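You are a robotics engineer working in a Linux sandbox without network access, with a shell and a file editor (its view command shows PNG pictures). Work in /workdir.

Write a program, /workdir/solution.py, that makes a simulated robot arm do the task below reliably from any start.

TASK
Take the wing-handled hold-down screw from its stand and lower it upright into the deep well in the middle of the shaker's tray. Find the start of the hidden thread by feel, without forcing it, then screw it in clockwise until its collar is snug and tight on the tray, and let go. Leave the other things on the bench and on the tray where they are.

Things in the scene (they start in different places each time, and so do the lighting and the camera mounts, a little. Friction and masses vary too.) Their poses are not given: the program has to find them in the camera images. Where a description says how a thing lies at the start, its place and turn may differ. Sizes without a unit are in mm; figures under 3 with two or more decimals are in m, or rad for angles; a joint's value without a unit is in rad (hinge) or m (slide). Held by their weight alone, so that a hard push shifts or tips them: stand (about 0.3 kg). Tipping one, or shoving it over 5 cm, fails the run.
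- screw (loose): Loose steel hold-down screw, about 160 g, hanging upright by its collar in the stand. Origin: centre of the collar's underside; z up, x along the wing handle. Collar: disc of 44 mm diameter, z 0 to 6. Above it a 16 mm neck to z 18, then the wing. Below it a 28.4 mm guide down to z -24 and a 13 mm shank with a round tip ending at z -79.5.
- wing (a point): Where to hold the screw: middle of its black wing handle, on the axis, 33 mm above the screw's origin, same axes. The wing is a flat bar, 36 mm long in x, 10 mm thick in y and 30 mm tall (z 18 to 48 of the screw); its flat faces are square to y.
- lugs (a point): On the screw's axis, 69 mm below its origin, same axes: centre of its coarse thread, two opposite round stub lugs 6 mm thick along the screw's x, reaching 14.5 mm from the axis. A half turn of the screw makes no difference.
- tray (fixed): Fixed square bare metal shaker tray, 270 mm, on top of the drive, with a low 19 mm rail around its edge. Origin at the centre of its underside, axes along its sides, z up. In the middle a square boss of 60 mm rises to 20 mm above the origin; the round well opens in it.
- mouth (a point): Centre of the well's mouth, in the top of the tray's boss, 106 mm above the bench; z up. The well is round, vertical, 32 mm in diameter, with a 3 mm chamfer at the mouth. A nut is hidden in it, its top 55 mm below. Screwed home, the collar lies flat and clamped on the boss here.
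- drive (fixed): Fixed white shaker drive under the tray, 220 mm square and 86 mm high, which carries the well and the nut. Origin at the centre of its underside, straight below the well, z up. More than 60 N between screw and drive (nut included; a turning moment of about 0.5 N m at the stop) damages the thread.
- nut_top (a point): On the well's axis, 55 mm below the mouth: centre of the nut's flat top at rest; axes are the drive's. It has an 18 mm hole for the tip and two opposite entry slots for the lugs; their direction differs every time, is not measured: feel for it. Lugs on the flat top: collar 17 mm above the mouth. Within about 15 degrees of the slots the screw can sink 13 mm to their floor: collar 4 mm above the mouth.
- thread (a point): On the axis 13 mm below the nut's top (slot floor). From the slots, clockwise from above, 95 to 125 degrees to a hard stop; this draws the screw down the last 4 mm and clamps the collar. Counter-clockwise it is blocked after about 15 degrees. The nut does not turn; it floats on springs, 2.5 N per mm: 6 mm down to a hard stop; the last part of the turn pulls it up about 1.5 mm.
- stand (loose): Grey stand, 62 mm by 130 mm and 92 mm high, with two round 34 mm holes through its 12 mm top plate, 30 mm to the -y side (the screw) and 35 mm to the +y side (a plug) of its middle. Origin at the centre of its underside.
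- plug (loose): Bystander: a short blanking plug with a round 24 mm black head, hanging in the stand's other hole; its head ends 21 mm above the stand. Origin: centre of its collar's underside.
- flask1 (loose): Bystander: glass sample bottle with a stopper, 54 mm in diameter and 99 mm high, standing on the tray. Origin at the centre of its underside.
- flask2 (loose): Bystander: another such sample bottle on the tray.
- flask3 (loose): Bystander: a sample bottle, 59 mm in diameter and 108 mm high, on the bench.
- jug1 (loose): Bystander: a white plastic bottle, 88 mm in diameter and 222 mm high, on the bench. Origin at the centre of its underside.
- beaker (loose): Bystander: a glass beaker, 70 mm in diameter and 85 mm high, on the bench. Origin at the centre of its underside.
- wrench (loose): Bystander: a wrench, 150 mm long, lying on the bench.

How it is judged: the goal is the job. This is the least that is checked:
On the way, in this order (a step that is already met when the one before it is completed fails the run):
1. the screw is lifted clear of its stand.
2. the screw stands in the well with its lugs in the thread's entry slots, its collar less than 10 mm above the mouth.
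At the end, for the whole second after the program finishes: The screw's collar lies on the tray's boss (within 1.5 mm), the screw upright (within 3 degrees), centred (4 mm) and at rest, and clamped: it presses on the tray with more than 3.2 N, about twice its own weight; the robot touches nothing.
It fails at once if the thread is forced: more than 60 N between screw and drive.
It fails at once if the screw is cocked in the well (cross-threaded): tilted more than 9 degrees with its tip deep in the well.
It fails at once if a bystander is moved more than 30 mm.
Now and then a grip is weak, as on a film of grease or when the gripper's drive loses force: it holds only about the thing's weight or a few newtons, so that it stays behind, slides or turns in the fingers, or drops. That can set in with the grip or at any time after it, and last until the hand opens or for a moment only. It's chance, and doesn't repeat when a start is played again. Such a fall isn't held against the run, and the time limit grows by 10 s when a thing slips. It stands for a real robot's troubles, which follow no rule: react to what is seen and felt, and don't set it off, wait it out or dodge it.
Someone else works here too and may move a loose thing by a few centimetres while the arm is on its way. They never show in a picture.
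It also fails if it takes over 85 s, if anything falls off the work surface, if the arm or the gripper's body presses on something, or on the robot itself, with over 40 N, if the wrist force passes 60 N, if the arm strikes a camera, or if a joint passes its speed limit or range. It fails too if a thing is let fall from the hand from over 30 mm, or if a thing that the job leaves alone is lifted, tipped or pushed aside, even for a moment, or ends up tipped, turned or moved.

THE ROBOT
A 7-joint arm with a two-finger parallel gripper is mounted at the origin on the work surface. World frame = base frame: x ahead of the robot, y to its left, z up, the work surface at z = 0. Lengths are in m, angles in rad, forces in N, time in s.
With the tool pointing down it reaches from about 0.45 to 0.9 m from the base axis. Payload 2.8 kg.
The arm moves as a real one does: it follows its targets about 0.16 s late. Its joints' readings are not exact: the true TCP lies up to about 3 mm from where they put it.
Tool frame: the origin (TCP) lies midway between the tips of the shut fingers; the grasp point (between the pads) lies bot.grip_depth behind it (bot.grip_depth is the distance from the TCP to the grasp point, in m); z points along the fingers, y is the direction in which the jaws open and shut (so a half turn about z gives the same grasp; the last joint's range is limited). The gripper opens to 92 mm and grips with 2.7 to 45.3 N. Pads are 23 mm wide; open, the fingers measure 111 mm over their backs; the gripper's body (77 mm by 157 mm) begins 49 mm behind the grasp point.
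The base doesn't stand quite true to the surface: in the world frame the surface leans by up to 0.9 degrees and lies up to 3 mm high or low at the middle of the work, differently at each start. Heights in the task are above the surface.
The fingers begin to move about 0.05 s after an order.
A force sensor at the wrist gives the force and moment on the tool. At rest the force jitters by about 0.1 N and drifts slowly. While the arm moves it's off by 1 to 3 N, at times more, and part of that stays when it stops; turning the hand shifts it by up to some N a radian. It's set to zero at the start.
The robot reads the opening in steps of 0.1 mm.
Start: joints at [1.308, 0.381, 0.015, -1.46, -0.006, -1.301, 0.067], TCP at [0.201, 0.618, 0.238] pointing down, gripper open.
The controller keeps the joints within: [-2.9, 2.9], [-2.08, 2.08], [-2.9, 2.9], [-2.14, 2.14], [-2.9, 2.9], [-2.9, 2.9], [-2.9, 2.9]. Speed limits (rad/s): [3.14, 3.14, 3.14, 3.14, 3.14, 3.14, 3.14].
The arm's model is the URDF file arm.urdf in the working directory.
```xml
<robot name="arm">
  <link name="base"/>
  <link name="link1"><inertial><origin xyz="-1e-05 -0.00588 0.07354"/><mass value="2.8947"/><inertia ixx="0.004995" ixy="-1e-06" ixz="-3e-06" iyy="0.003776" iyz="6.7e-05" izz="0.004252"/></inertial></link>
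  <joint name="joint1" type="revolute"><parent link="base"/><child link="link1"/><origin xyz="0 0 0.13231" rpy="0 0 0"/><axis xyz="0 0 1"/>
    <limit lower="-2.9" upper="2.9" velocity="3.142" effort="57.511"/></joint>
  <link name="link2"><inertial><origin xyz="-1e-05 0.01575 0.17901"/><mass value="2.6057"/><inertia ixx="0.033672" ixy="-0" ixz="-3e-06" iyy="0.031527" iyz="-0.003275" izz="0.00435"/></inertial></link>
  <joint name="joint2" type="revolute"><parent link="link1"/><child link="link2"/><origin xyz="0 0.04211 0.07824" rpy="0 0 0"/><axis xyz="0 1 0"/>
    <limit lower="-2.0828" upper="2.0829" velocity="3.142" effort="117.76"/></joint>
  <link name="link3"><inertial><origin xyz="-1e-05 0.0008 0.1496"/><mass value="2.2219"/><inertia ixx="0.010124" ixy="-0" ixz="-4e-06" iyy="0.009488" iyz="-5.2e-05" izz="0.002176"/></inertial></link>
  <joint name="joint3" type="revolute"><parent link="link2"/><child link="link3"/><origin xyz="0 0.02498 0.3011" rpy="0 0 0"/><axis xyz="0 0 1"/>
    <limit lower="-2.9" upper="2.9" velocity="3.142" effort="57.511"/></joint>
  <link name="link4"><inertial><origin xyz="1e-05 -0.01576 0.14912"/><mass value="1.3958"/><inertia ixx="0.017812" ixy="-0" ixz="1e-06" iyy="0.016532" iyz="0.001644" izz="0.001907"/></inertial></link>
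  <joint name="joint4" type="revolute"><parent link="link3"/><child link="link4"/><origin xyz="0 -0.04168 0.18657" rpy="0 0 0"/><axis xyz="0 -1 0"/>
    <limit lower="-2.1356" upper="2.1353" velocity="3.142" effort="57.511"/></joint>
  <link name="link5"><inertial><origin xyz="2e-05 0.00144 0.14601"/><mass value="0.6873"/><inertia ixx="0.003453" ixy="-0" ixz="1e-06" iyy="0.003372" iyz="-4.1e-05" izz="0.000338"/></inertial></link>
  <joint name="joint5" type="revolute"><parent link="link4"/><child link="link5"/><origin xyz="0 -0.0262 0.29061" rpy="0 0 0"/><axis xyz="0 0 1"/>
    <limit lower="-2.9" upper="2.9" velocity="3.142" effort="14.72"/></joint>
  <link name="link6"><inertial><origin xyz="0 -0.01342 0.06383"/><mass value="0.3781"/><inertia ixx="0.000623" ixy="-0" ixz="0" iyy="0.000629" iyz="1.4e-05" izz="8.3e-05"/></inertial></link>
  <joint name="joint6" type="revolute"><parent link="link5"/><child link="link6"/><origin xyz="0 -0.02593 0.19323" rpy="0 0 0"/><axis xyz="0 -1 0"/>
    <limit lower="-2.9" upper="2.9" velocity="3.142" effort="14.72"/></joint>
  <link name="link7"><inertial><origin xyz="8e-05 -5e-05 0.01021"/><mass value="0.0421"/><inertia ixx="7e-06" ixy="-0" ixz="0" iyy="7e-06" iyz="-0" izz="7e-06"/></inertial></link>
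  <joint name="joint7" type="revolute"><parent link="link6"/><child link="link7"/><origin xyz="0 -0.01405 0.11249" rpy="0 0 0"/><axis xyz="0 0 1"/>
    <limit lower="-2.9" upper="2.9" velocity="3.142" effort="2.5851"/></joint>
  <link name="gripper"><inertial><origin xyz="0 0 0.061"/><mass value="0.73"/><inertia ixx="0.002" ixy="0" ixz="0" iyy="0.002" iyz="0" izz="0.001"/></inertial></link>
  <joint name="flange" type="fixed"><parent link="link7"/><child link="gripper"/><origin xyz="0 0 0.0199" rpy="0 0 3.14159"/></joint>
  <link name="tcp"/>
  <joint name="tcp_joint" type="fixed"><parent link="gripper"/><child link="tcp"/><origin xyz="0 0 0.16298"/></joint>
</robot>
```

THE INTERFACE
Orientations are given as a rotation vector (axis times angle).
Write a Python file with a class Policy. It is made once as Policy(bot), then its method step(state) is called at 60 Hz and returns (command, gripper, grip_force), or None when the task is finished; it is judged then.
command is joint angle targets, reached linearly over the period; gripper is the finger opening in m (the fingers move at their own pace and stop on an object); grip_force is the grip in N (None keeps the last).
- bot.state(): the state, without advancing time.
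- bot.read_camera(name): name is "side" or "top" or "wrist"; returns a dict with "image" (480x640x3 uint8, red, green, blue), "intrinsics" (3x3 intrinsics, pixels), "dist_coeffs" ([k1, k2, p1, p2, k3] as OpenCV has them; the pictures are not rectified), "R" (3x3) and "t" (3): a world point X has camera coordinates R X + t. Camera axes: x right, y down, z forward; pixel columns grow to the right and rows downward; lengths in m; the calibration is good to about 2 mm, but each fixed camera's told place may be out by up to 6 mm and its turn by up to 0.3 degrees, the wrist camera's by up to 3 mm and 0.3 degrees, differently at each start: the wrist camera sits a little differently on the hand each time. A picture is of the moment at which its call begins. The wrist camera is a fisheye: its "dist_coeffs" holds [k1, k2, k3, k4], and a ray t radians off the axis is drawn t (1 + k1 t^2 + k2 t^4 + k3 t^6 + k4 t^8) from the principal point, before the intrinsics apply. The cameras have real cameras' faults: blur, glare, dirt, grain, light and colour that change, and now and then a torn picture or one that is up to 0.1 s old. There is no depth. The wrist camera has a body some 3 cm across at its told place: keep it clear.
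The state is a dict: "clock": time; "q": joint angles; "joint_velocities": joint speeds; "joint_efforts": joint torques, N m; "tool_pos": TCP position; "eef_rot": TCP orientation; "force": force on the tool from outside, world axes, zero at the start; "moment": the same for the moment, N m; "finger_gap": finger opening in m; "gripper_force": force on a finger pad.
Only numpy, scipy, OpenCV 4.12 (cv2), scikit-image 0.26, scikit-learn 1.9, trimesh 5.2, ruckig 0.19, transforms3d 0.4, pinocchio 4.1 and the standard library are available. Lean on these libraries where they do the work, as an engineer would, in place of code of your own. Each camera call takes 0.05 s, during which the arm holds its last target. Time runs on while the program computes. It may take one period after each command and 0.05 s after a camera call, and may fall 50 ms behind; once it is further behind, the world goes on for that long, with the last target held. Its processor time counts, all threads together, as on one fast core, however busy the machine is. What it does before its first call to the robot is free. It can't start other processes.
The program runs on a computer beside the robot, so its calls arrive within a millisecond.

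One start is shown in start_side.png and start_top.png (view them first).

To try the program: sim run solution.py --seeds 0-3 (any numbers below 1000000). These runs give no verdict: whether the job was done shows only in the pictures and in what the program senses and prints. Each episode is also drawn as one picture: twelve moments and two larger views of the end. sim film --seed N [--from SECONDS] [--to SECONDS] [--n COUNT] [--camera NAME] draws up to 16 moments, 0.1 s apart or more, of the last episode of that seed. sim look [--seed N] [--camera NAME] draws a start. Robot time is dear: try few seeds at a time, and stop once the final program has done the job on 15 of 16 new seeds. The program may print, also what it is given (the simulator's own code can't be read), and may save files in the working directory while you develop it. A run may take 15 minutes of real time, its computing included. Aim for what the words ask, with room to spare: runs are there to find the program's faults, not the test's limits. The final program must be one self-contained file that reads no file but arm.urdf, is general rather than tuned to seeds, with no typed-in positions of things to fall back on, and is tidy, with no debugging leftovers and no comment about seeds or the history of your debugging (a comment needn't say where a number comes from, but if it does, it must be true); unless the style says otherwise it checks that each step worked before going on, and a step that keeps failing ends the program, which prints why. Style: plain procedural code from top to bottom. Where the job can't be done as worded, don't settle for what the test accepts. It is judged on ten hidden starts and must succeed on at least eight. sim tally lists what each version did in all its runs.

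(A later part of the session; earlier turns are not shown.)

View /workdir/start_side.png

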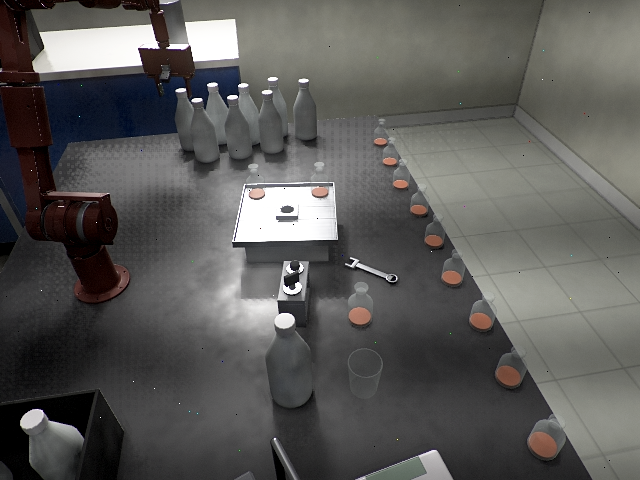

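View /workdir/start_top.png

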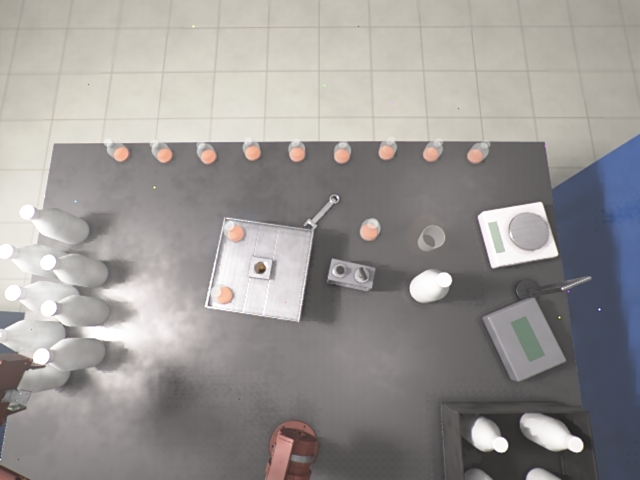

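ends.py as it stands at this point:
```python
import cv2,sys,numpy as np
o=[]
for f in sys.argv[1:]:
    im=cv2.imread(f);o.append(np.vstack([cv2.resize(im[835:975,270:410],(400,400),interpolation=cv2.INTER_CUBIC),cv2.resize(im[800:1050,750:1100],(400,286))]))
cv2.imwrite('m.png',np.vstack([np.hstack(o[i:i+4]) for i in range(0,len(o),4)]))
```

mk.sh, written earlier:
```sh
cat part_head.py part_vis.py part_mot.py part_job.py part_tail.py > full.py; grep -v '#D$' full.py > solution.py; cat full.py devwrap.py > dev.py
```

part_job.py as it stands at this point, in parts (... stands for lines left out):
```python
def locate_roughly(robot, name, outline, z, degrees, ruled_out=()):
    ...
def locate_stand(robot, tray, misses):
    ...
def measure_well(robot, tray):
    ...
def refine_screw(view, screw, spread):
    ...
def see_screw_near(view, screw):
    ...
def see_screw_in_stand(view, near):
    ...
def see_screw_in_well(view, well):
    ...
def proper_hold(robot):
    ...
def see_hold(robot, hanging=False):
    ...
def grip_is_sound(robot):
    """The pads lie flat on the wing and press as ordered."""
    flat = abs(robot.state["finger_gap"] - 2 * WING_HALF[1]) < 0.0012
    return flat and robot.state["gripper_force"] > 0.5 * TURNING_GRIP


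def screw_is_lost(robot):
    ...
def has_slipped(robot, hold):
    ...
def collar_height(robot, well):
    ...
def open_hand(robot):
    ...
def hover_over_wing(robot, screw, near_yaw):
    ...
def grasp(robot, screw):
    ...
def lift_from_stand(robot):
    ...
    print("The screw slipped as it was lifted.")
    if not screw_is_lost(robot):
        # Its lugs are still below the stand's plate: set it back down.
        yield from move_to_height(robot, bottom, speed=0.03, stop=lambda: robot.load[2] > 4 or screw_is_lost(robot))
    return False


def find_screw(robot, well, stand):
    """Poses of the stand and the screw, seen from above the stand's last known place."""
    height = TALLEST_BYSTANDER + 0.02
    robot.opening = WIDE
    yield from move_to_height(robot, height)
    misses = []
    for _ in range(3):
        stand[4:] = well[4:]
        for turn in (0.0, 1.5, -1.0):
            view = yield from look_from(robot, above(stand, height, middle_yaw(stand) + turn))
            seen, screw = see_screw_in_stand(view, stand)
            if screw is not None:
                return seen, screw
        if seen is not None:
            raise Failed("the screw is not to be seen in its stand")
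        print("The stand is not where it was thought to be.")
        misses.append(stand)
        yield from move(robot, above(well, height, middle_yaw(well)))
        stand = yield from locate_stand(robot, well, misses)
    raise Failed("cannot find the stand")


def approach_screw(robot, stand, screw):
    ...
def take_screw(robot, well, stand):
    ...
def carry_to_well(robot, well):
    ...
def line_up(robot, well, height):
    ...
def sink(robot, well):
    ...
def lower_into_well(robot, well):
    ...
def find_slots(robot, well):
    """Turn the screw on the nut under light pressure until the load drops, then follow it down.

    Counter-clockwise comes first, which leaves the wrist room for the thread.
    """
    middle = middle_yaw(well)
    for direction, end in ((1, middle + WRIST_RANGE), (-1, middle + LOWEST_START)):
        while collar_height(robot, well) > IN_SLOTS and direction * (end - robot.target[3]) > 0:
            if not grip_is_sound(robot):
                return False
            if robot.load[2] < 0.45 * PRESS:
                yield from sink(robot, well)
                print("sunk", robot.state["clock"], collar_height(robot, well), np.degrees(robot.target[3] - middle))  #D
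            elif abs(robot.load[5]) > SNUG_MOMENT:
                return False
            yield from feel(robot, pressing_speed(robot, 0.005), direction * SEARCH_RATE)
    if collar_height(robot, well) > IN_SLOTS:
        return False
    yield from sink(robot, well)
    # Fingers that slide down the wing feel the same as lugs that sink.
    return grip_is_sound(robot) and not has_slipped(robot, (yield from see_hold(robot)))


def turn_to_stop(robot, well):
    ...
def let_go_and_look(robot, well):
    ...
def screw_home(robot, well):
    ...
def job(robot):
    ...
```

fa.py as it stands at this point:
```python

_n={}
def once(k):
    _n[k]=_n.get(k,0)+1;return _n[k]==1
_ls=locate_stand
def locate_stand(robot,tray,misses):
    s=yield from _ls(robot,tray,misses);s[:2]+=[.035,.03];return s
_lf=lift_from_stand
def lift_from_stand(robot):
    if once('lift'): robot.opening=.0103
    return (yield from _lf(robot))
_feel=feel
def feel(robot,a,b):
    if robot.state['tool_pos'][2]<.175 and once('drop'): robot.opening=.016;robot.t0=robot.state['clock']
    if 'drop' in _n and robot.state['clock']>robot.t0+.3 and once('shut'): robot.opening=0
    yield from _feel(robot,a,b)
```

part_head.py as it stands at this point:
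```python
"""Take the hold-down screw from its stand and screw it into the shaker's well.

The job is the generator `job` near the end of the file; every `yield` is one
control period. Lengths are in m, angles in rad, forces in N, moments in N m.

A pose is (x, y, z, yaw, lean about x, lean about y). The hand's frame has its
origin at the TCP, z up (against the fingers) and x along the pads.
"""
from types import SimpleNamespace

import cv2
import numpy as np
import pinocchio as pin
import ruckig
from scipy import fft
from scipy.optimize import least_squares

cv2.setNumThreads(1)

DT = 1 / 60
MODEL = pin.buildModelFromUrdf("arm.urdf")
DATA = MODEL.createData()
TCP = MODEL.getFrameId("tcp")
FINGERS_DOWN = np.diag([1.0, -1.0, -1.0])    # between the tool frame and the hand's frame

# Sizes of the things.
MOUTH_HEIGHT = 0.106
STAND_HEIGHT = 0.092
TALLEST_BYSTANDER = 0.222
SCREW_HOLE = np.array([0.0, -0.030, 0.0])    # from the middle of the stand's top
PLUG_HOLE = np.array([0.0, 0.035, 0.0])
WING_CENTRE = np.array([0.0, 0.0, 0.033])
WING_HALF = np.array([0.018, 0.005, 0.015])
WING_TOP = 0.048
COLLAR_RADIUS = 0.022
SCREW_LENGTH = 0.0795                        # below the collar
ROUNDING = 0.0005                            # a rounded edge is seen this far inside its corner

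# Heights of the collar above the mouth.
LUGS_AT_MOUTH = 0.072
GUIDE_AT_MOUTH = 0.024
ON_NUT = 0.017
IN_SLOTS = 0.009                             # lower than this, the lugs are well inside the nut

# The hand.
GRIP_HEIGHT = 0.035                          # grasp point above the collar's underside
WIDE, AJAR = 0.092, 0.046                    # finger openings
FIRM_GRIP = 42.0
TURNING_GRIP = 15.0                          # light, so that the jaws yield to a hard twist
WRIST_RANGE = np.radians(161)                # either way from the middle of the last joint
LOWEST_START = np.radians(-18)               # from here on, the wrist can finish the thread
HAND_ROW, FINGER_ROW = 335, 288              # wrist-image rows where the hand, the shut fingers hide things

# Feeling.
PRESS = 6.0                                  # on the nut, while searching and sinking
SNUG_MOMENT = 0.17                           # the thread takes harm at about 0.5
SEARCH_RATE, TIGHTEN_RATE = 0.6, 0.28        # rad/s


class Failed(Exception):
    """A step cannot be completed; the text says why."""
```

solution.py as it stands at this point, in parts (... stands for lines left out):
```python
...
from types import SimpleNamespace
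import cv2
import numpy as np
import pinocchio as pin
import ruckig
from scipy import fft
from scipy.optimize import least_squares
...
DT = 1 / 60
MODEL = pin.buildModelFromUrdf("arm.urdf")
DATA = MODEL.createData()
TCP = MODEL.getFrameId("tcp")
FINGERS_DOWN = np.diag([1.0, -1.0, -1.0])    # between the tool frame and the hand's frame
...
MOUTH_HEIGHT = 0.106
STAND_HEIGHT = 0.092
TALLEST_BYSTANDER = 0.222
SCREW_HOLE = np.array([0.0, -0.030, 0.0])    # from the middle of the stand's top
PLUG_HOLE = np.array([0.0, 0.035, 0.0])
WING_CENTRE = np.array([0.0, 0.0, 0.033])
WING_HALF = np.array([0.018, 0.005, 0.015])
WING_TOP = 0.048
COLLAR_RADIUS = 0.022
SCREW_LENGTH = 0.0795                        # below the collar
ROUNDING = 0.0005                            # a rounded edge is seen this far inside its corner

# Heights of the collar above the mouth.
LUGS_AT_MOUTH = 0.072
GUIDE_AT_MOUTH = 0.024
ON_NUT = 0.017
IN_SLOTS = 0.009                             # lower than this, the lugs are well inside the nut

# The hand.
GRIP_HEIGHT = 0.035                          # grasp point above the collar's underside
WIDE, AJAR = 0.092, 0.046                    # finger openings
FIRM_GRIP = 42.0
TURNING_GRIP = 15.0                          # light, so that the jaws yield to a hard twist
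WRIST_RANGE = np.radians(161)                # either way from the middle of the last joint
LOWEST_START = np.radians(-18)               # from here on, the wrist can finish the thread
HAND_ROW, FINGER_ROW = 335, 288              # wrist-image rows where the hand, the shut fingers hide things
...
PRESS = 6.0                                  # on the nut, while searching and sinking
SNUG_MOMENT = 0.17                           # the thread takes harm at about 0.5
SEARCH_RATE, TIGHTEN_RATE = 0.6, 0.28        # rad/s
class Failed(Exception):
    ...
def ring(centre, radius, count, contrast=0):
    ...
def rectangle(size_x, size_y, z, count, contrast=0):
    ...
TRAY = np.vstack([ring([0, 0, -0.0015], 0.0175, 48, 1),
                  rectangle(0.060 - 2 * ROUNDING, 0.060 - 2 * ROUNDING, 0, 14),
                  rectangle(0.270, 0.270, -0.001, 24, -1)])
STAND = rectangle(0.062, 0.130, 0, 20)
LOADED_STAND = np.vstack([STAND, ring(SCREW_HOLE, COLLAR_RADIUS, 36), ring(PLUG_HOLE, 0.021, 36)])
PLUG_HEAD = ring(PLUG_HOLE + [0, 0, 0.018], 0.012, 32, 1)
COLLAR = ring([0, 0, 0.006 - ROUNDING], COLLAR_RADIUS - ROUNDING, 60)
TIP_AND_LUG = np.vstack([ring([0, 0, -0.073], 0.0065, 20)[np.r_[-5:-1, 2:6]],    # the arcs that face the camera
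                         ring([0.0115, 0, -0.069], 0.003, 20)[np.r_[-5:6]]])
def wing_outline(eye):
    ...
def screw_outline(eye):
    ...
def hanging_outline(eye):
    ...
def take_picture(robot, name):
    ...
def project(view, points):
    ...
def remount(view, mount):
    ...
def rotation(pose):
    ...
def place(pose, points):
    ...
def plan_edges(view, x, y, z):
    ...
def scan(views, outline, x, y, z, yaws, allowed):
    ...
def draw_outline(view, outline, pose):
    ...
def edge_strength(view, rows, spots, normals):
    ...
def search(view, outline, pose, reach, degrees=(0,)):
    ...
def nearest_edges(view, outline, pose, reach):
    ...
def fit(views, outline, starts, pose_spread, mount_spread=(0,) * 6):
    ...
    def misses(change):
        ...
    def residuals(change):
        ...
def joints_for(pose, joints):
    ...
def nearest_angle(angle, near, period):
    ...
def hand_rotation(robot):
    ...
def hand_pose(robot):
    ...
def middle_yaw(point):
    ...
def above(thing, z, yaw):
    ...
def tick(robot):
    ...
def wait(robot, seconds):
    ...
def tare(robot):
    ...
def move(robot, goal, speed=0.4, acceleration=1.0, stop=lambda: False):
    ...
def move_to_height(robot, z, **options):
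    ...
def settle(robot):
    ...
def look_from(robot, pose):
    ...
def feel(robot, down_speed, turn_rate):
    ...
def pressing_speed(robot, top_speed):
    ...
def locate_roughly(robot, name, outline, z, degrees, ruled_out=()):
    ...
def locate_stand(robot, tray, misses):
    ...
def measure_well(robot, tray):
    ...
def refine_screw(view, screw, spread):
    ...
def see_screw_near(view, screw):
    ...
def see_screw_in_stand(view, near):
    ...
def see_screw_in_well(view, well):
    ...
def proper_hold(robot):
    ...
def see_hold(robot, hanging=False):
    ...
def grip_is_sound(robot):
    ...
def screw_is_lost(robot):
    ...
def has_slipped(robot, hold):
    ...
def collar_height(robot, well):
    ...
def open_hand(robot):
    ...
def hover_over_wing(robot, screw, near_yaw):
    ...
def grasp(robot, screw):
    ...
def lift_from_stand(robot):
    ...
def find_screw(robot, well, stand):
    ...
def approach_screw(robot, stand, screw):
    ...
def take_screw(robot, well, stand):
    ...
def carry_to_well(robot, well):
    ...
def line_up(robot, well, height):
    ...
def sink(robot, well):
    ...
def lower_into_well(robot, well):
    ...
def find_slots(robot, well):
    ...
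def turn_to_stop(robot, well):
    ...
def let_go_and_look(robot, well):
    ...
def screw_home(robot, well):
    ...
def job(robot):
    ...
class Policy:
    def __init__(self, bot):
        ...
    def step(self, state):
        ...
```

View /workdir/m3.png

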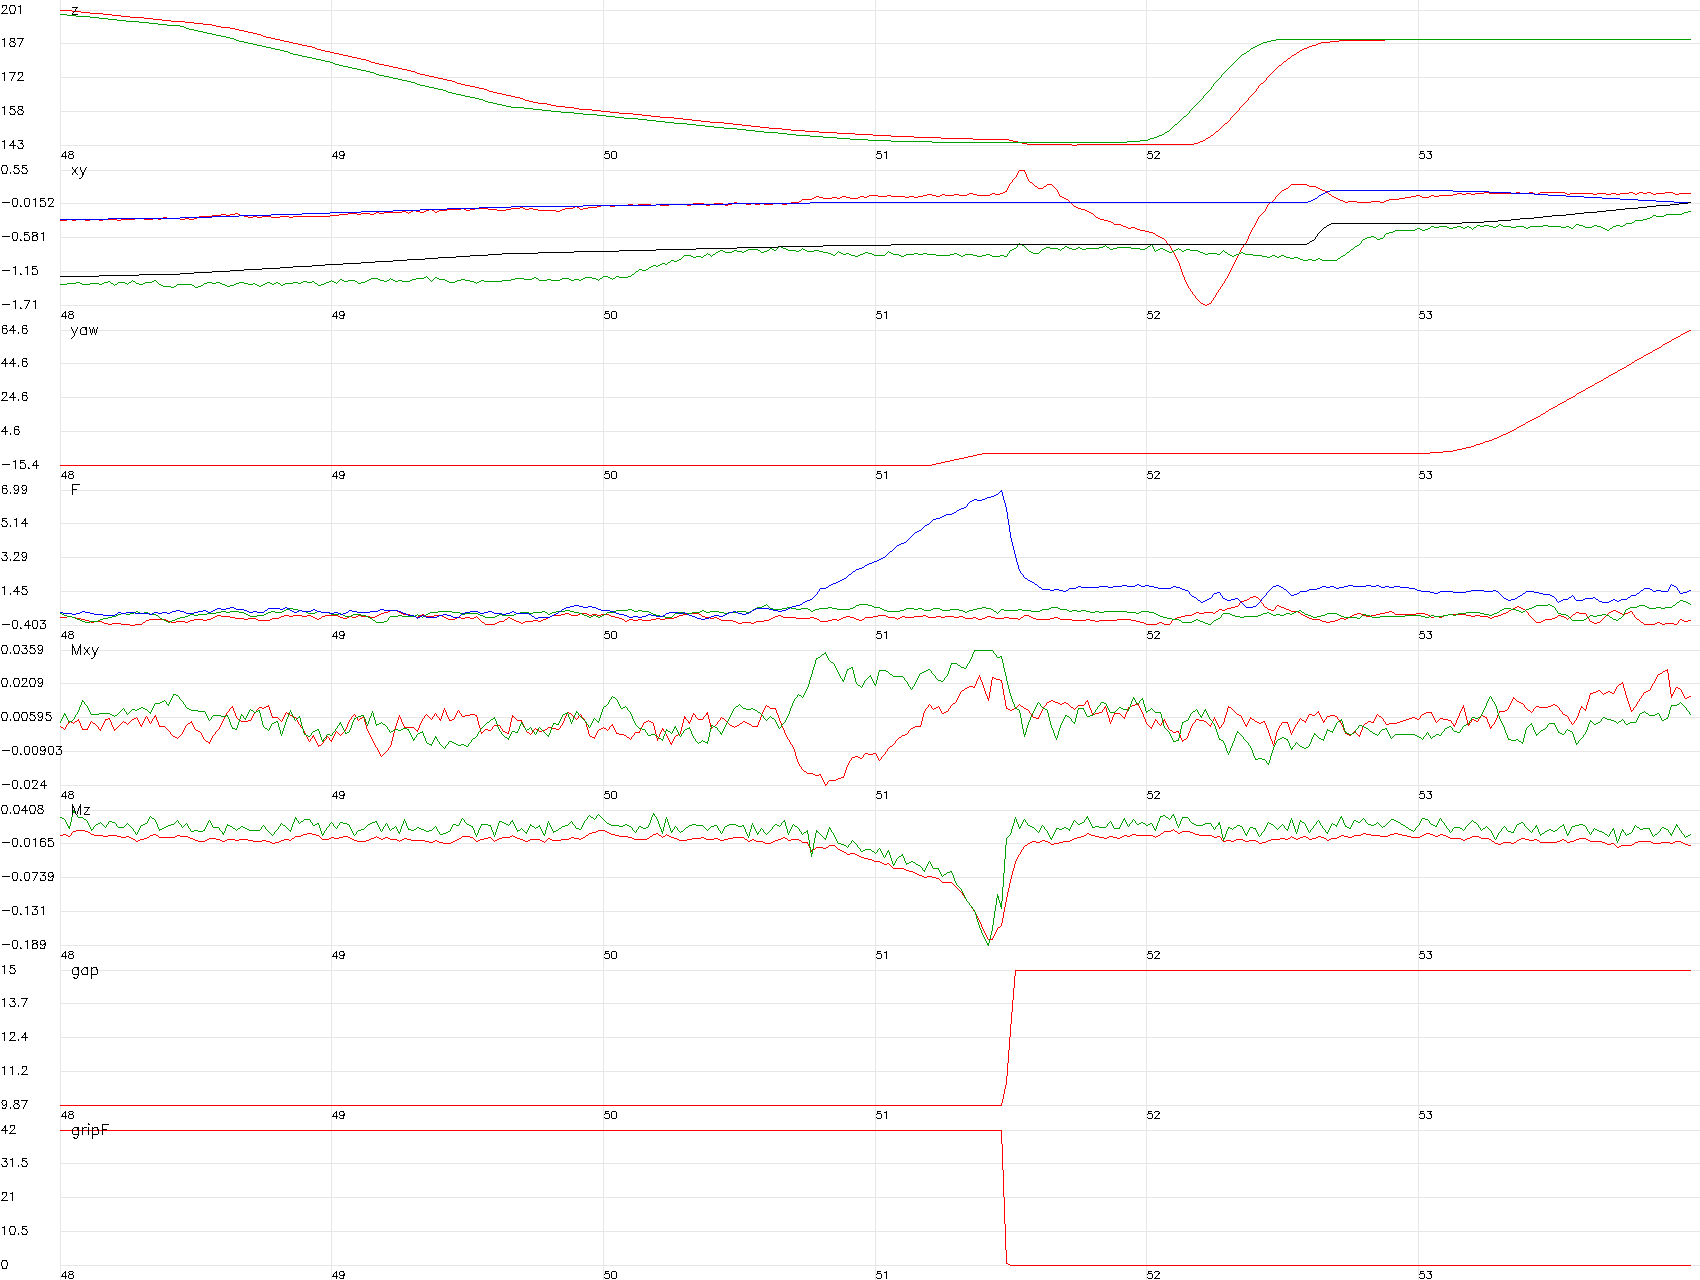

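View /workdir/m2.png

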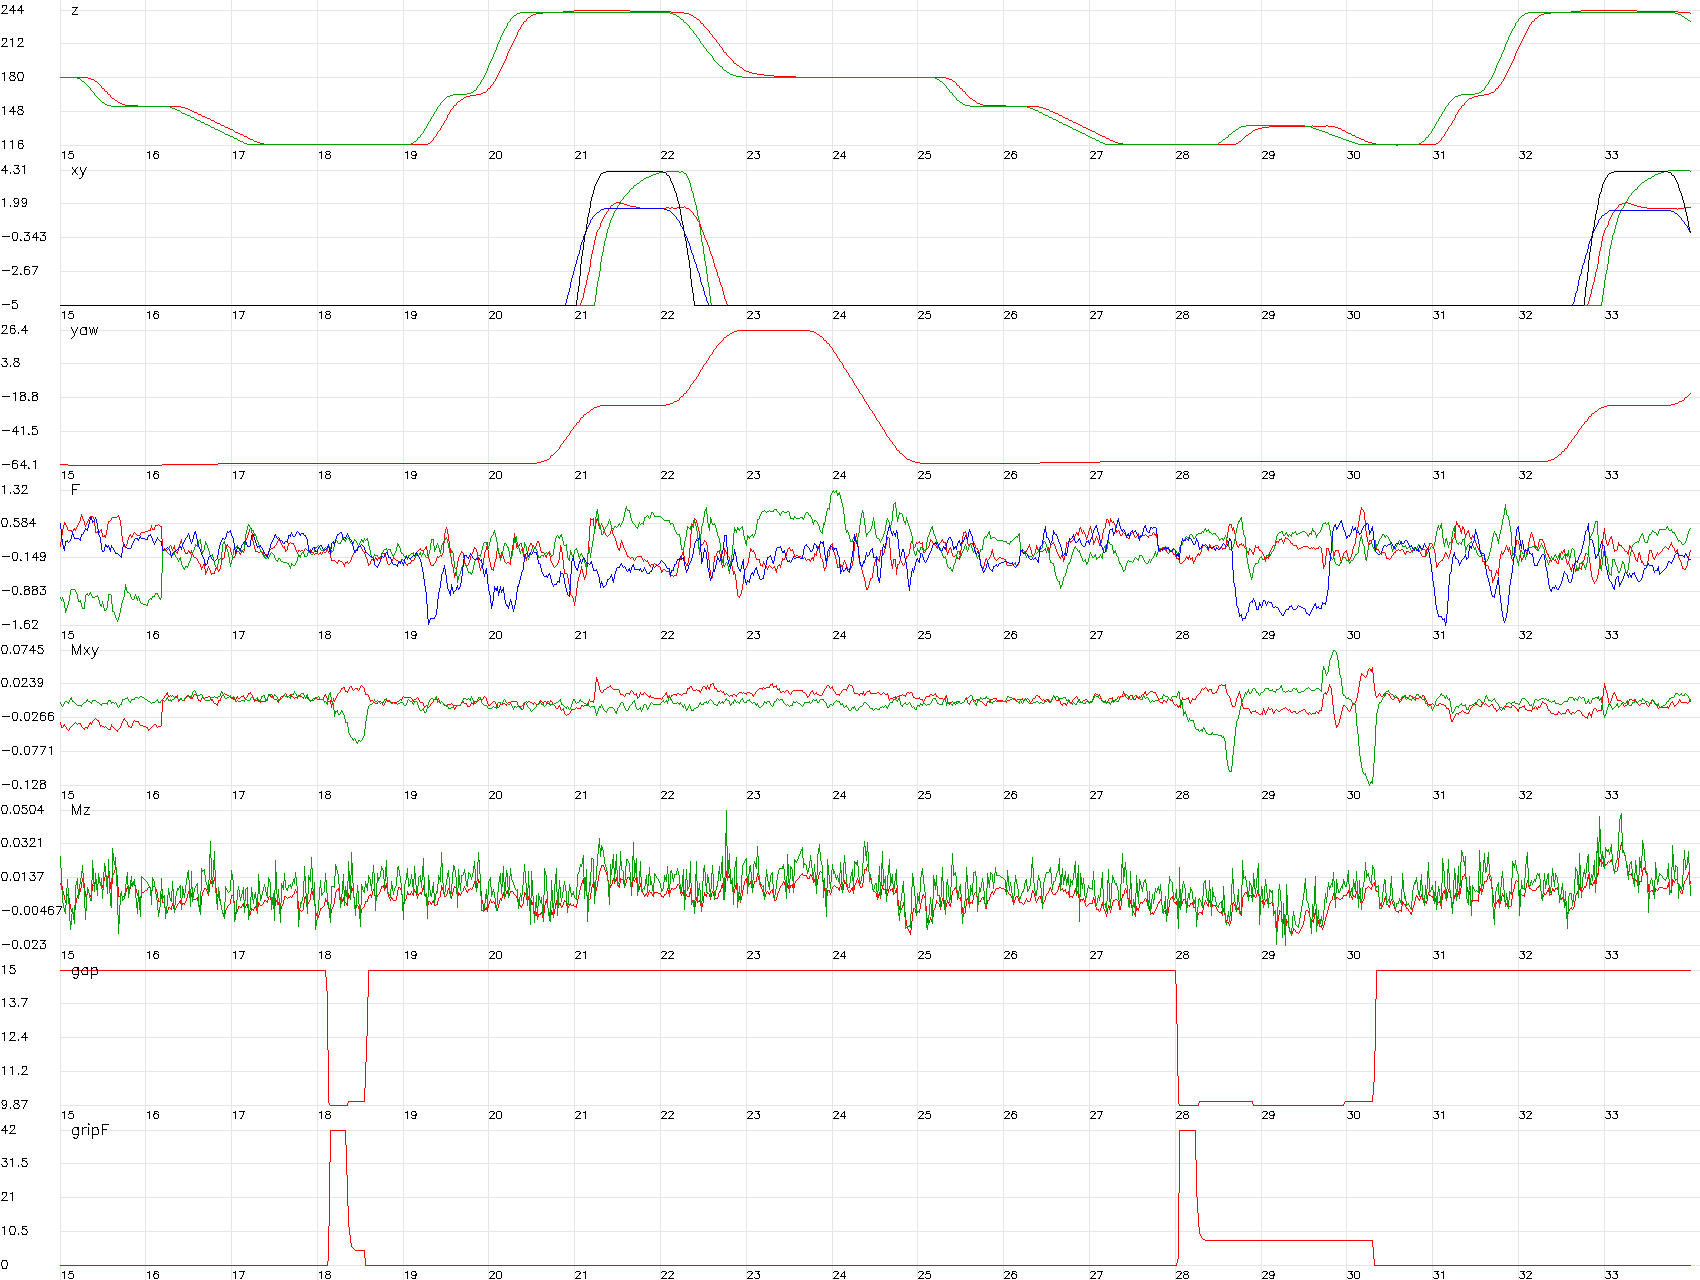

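```bash
cd /workdir; python - <<'E'
s=open('part_job.py').read()
s=s.replace('> 0.5 * TURNING_GRIP','> 0.7 * robot.grip')
a=s.index("def lift_from_stand");b=s.index("def find_screw")
s=s[:a]+'''def lift_from_stand(robot):
    """Lift the screw above the tallest bystander. If the grip gives way, put it back and return False."""
    bottom = robot.target[2]
    clear = bottom + SCREW_LENGTH
    yield from move_to_height(robot, bottom + 0.018, speed=0.08)
    yield from settle(robot)
    holding = not has_slipped(robot, (yield from see_hold(robot))) and grip_is_sound(robot)
    if holding and (yield from move_to_height(robot, clear, speed=0.1, stop=lambda: not grip_is_sound(robot))):
        yield from move_to_height(robot, TALLEST_BYSTANDER + 0.01 + SCREW_LENGTH - robot.hold[2])
        if grip_is_sound(robot):
            return True
    print("The grip gave way as the screw was lifted.")
    if not screw_is_lost(robot):
        yield from move_to_height(robot, min(robot.target[2], clear + 0.025))
        yield from settle(robot)
        yield from move_to_height(robot, bottom, speed=0.04, stop=lambda: robot.load[2] > 4 or screw_is_lost(robot))
    return False


'''+s[b:]
s=s.replace('''            elif abs(robot.load[5]) > SNUG_MOMENT:
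                return False
''','''            elif -direction * robot.load[5] > EDGE_MOMENT:
                # The lugs are climbing a slot's far edge: ease back to its middle.
                for _ in range(round(np.radians(22) / SEARCH_RATE / DT)):
                    yield from feel(robot, 0, -direction * SEARCH_RATE)
                yield from wait(robot, 0.2)
                yield from sink(robot, well)
                if collar_height(robot, well) > IN_SLOTS:
                    return False
''')
open('part_job.py','w').write(s)
s=open('part_head.py').read()
s=s.replace("SNUG_MOMENT = 0.17 ","EDGE_MOMENT = 0.13                           # more than the lugs' friction on the nut's top\nSNUG_MOMENT = 0.17 ")
open('part_head.py','w').write(s)
E
sh mk.sh
cat > fa.py <<'E'

_gs=grip_is_sound;_n=[]
def grip_is_sound(robot):
    if robot.target[2]>.3 and not _n: _n.append(1);return False
    return _gs(robot)
E
cat full.py fa.py devwrap.py > e1.py; sim run e1.py --seeds 106 | grep -v '^      \(stand\|flip\|screw\)'
```

```text
seed 106: ran (59.61 s, 0.09 s of it while the program computed)
  peaks (forces smoothed over 0.04 s; joint_speed as a share of its limit): {'wrist_N': 5.6, 'joint_speed': 0.67}
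  printed:
    rough tray 0.71764004 [ 0.7  -0.02  0.11  0.    0.    0.  ]
    rough stand 0.5183202 [ 0.53 -0.28  0.09  5.97  0.    0.  ]
    well [696.12  -9.07 108.52 -25.38   9.84  -5.34] [ 1.13 -1.66 -0.9   1.19 -0.59 -0.47] [0.73 0.62 0.67]
      hold [-0.01 -0.01 -0.34  0.    0.    0.  ] [0.75]
    The grip gave way as the screw was lifted.
      hold [ 0.06 -0.02 -0.43  0.    0.    0.  ] [0.79]
      hold [  0.46   0.27  -0.08   0.     0.   -20.5 ] [0.8]
    contact 46.5167 0.014206659263838503
      hold [-0.04  0.43 -0.23  0.    0.    0.  ] [0.69]
    stop True 56.3167 -0.0008988137773976029 114.79096577086443
    final [ -0.14   1.09  -0.48 700.14   0.     0.  ] 4.98700026344742
    Met a stop after turning 115 degrees.
    Done: the screw is tight and let go.
    data/r_219614387.pkl
seed 106 drawn, picture: /workdir/pics/film_42_106.png
1 run
```

```bash
cd /workdir; sed -i 's/^IN_SLOTS = 0.009/IN_SLOTS = 0.008/' part_head.py; sh mk.sh; awk 'length>120' solution.py; grep -n '#D\|seed' solution.py; md5sum solution.py; sim run solution.py --seeds 2000-2007 | grep -v drawn
```

```text
d306145f7344636c41cfee6e9e4cf382  solution.py
seed 2000: ran (41.2 s, 0.1 s of it while the program computed)
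  peaks (forces smoothed over 0.04 s; joint_speed as a share of its limit): {'wrist_N': 6.07, 'joint_speed': 0.77}
  printed:
    Met a stop after turning 115 degrees.
    Done: the screw is tight and let go.
seed 2001: ran (45.53 s, 0.07 s of it while the program computed)
  peaks (forces smoothed over 0.04 s; joint_speed as a share of its limit): {'wrist_N': 6.53, 'joint_speed': 0.63}
  printed:
    Met a stop after turning 99 degrees.
    Done: the screw is tight and let go.
seed 2002: ran (51.93 s)
  peaks (forces smoothed over 0.04 s; joint_speed as a share of its limit): {'wrist_N': 5.98, 'joint_speed': 0.67}
  printed:
    The grip on the wing is not sound.
    Met a stop after turning 104 degrees.
    Done: the screw is tight and let go.
seed 2003: ran (45.88 s)
  peaks (forces smoothed over 0.04 s; joint_speed as a share of its limit): {'wrist_N': 6.36, 'joint_speed': 0.56}
  printed:
    Met a stop after turning 102 degrees.
    Done: the screw is tight and let go.
seed 2004: ran (44.98 s)
  peaks (forces smoothed over 0.04 s; joint_speed as a share of its limit): {'wrist_N': 5.76, 'joint_speed': 0.66}
  printed:
    Met a stop after turning 103 degrees.
    Done: the screw is tight and let go.
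seed 2005: ran (52.98 s)
  peaks (forces smoothed over 0.04 s; joint_speed as a share of its limit): {'wrist_N': 5.59, 'joint_speed': 0.7}
  printed:
    The grip on the wing is not sound.
    Met a stop after turning 101 degrees.
    Done: the screw is tight and let go.
seed 2006: ran (42.35 s, 0.07 s of it while the program computed)
  peaks (forces smoothed over 0.04 s; joint_speed as a share of its limit): {'wrist_N': 5.91, 'joint_speed': 0.74}
  printed:
    Met a stop after turning 99 degrees.
    Done: the screw is tight and let go.
seed 2007: ran (41.14 s, 0.06 s of it while the program computed)
  peaks (forces smoothed over 0.04 s; joint_speed as a share of its limit): {'wrist_N': 8.21, 'joint_speed': 0.63}
  printed:
    Met a stop after turning 104 degrees.
    Done: the screw is tight and let go.
8 run
```

```bash
cd /workdir; sim run solution.py --seeds 2008-2015 | grep -v drawn; python ends.py pics/film_*_200[0-7].png; cp m.png m3.png; python ends.py pics/film_*_200[89].png pics/film_*_201?.png
```

View /workdir/m3.png

View /workdir/m.png

```text
seed 2008: ran (43.78 s)
  peaks (forces smoothed over 0.04 s; joint_speed as a share of its limit): {'wrist_N': 6.59, 'joint_speed': 0.58}
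  printed:
    Met a stop after turning 104 degrees.
    Done: the screw is tight and let go.
seed 2009: ran (41.35 s, 0.05 s of it while the program computed)
  peaks (forces smoothed over 0.04 s; joint_speed as a share of its limit): {'wrist_N': 7.24, 'joint_speed': 0.75}
  printed:
    Met a stop after turning 103 degrees.
    Done: the screw is tight and let go.
seed 2010: ran (43.8 s, 0.13 s of it while the program computed)
  peaks (forces smoothed over 0.04 s; joint_speed as a share of its limit): {'wrist_N': 6.31, 'joint_speed': 0.73}
  printed:
    Met a stop after turning 99 degrees.
    Done: the screw is tight and let go.
seed 2011: ran (43.84 s, 0.12 s of it while the program computed)
  peaks (forces smoothed over 0.04 s; joint_speed as a share of its limit): {'wrist_N': 7.0, 'joint_speed': 0.68}
  printed:
    Met a stop after turning 101 degrees.
    Done: the screw is tight and let go.
seed 2012: ran (43.32 s, 0.13 s of it while the program computed)
  peaks (forces smoothed over 0.04 s; joint_speed as a share of its limit): {'wrist_N': 6.02, 'joint_speed': 0.74}
  printed:
    Met a stop after turning 103 degrees.
    Done: the screw is tight and let go.
seed 2013: ran (42.85 s)
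  peaks (forces smoothed over 0.04 s; joint_speed as a share of its limit): {'wrist_N': 6.16, 'joint_speed': 0.76}
  printed:
    Met a stop after turning 103 degrees.
    Done: the screw is tight and let go.
seed 2014: ran (45.3 s)
  peaks (forces smoothed over 0.04 s; joint_speed as a share of its limit): {'wrist_N': 6.0, 'joint_speed': 0.53}
  printed:
    Met a stop after turning 104 degrees.
    Done: the screw is tight and let go.
seed 2015: ran (44.8 s)
  peaks (forces smoothed over 0.04 s; joint_speed as a share of its limit): {'wrist_N': 6.87, 'joint_speed': 0.71}
  printed:
    Met a stop after turning 100 degrees.
    Done: the screw is tight and let go.
8 run
```

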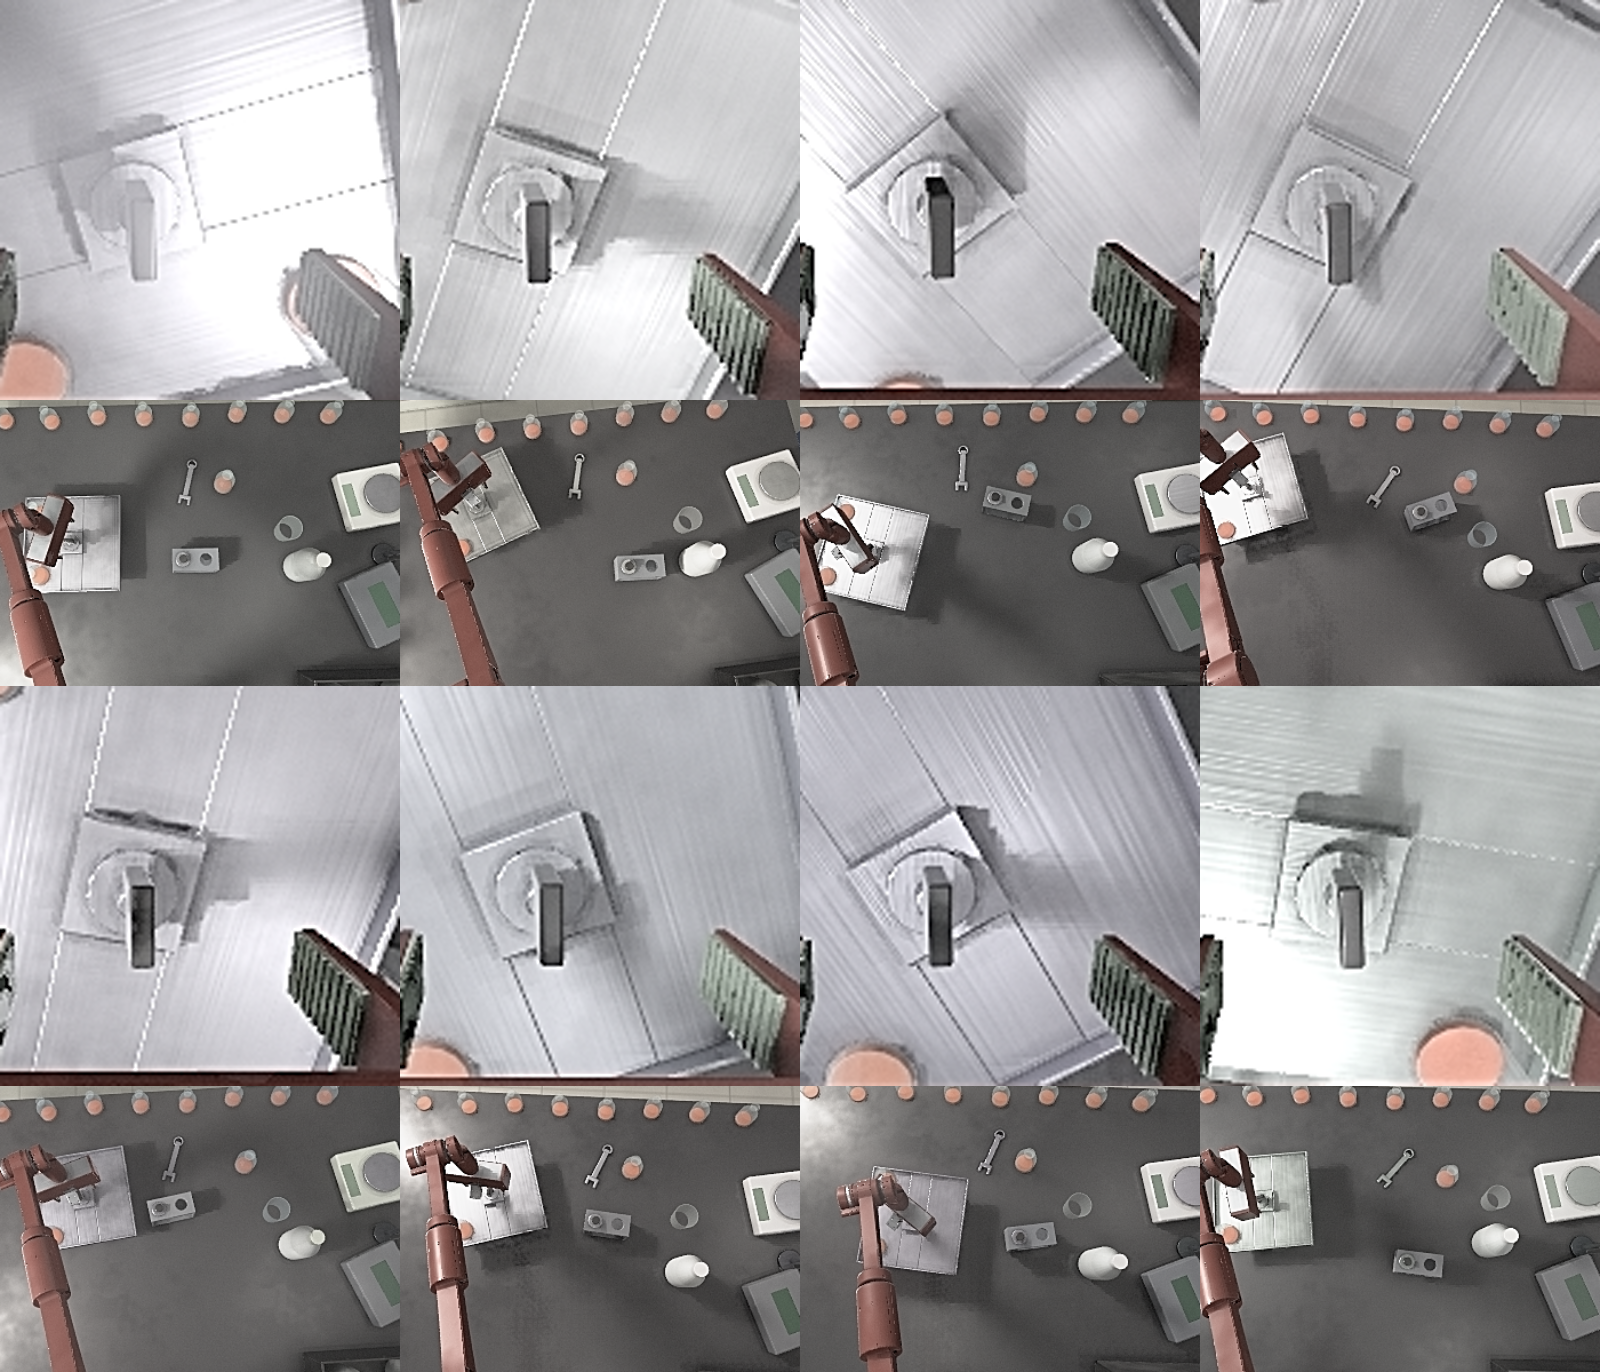

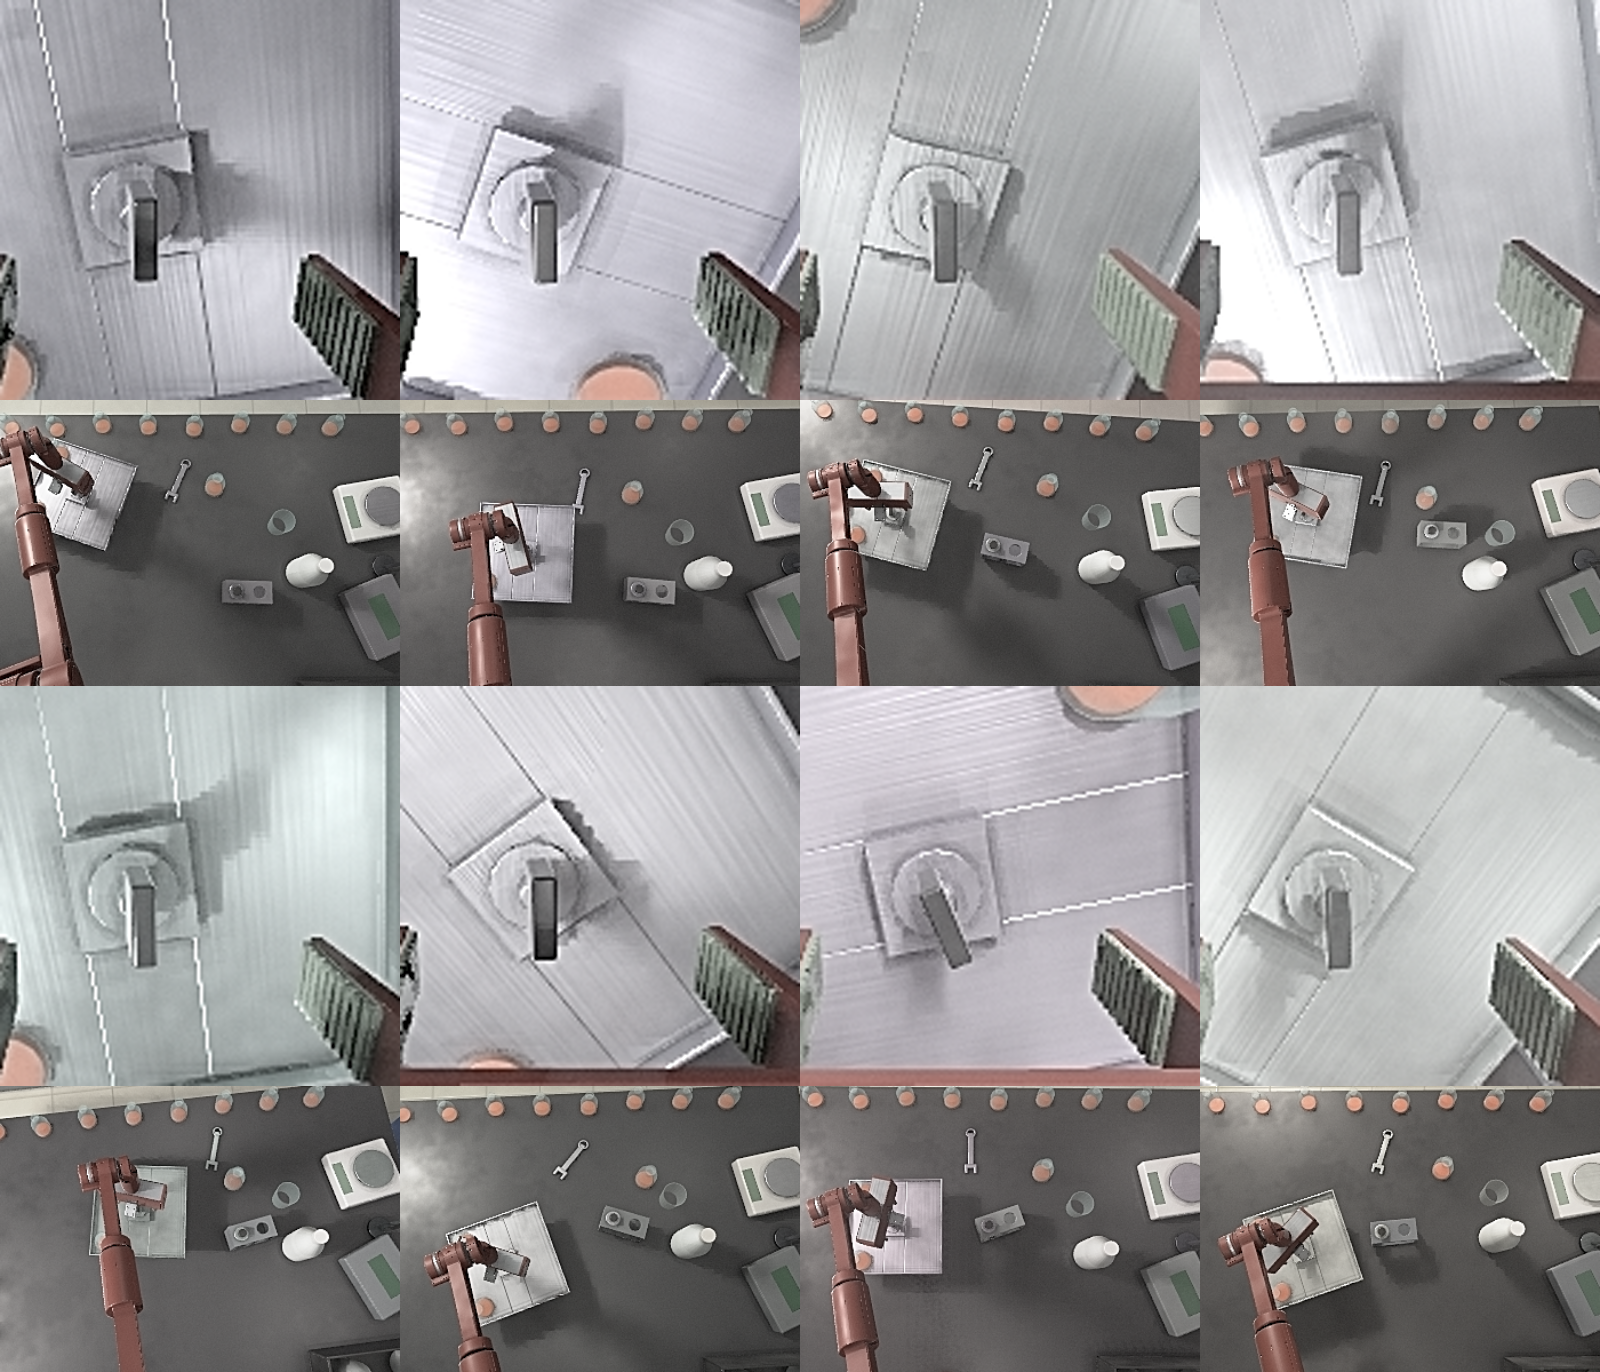

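```bash
cd /workdir; sim film --seed 2014 --from 40 --to 45.3 --n 8 --camera wrist; sim tally solution.py; md5sum solution.py; sed -n 1,65p solution.py
```

View /workdir/pics/part_3_2014.png

```text
picture: /workdir/pics/part_3_2014.png
version 1, probe0.py: 1 runs, on seeds 1; peak wrist force 0 N, highest fall 0 mm, largest shift of a thing to be left alone 0 mm
version 2, probe0.py: 15 runs, on seeds 2-16; peak wrist force 0 N, highest fall 0 mm, largest shift of a thing to be left alone 0 mm
version 3, probe1.py: 4 runs, on seeds 1-4; peak wrist force 2 N, highest fall 0 mm, largest shift of a thing to be left alone 0 mm
version 4, dev.py: 2 runs, on seeds 1-2; peak wrist force 6 N, highest fall 0 mm, largest shift of a thing to be left alone 0 mm
version 5, dev.py: 6 runs, on seeds 2-7; peak wrist force 7 N, highest fall 0 mm, largest shift of a thing to be left alone 0 mm
version 6, e1.py: 1 runs, on seeds 8; peak wrist force 15 N, highest fall 0 mm, largest shift of a thing to be left alone 0 mm
version 7, e1.py: 1 runs, on seeds 11; peak wrist force 9 N, highest fall 18 mm, largest shift of a thing to be left alone 0 mm
version 8, e2.py: 1 runs, on seeds 9; peak wrist force 9 N, highest fall 0 mm, largest shift of a thing to be left alone 0 mm
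version 9, solution.py: 8 runs, on seeds 100-107; peak wrist force 9 N, highest fall 4 mm, largest shift of a thing to be left alone 0 mm
version 10, dev.py: 2 runs, on seeds 105-106; peak wrist force 10 N, highest fall 3 mm, largest shift of a thing to be left alone 0 mm
version 11, e1.py: 1 runs, on seeds 106; peak wrist force 6 N, highest fall 0 mm, largest shift of a thing to be left alone 0 mm
version 12, solution.py as it stands: 16 runs, on seeds 2000-2015; peak wrist force 8 N, highest fall 0 mm, largest shift of a thing to be left alone 0 mm
d306145f7344636c41cfee6e9e4cf382  solution.py
"""Take the hold-down screw from its stand and screw it into the shaker's well.

The job is the generator `job` near the end of the file; every `yield` is one
control period. Lengths are in m, angles in rad, forces in N, moments in N m.

A pose is (x, y, z, yaw, lean about x, lean about y). The hand's frame has its
origin at the TCP, z up (against the fingers) and x along the pads.
"""
from types import SimpleNamespace

import cv2
import numpy as np
import pinocchio as pin
import ruckig
from scipy import fft
from scipy.optimize import least_squares

cv2.setNumThreads(1)

DT = 1 / 60
MODEL = pin.buildModelFromUrdf("arm.urdf")
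DATA = MODEL.createData()
TCP = MODEL.getFrameId("tcp")
FINGERS_DOWN = np.diag([1.0, -1.0, -1.0])    # between the tool frame and the hand's frame

# Sizes of the things.
MOUTH_HEIGHT = 0.106
STAND_HEIGHT = 0.092
TALLEST_BYSTANDER = 0.222
SCREW_HOLE = np.array([0.0, -0.030, 0.0])    # from the middle of the stand's top
PLUG_HOLE = np.array([0.0, 0.035, 0.0])
WING_CENTRE = np.array([0.0, 0.0, 0.033])
WING_HALF = np.array([0.018, 0.005, 0.015])
WING_TOP = 0.048
COLLAR_RADIUS = 0.022
SCREW_LENGTH = 0.0795                        # below the collar
ROUNDING = 0.0005                            # a rounded edge is seen this far inside its corner

# Heights of the collar above the mouth.
LUGS_AT_MOUTH = 0.072
GUIDE_AT_MOUTH = 0.024
ON_NUT = 0.017
IN_SLOTS = 0.008                             # lower than this, the lugs are well inside the nut

# The hand.
GRIP_HEIGHT = 0.035                          # grasp point above the collar's underside
WIDE, AJAR = 0.092, 0.046                    # finger openings
FIRM_GRIP = 42.0
TURNING_GRIP = 15.0                          # light, so that the jaws yield to a hard twist
WRIST_RANGE = np.radians(161)                # either way from the middle of the last joint
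LOWEST_START = np.radians(-18)               # from here on, the wrist can finish the thread
HAND_ROW, FINGER_ROW = 335, 288              # wrist-image rows where the hand, the shut fingers hide things

# Feeling.
PRESS = 6.0                                  # on the nut, while searching and sinking
EDGE_MOMENT = 0.13                           # more than the lugs' friction on the nut's top
SNUG_MOMENT = 0.17                           # the thread takes harm at about 0.5
SEARCH_RATE, TIGHTEN_RATE = 0.6, 0.28        # rad/s


class Failed(Exception):
    """A step cannot be completed; the text says why."""


# ---------------------------------------------------------------- outlines
```

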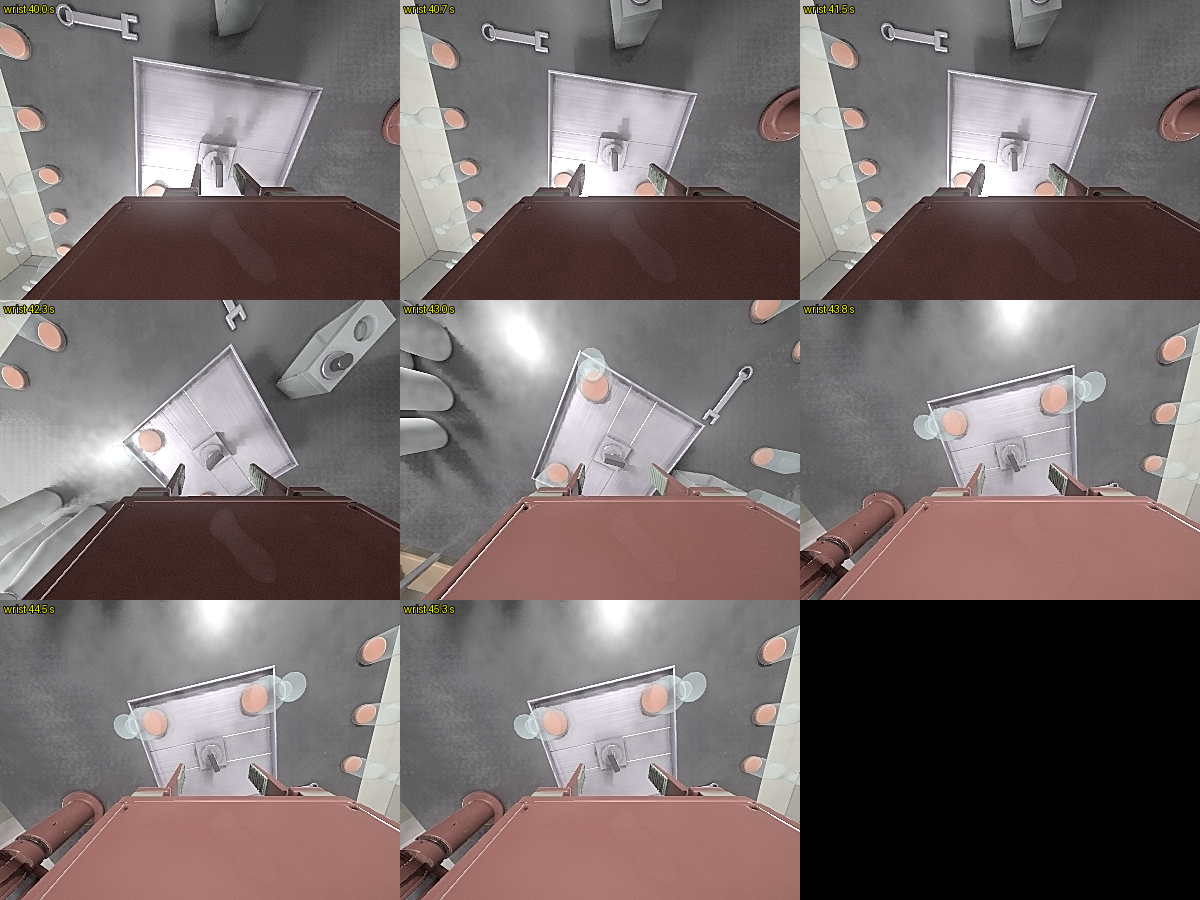

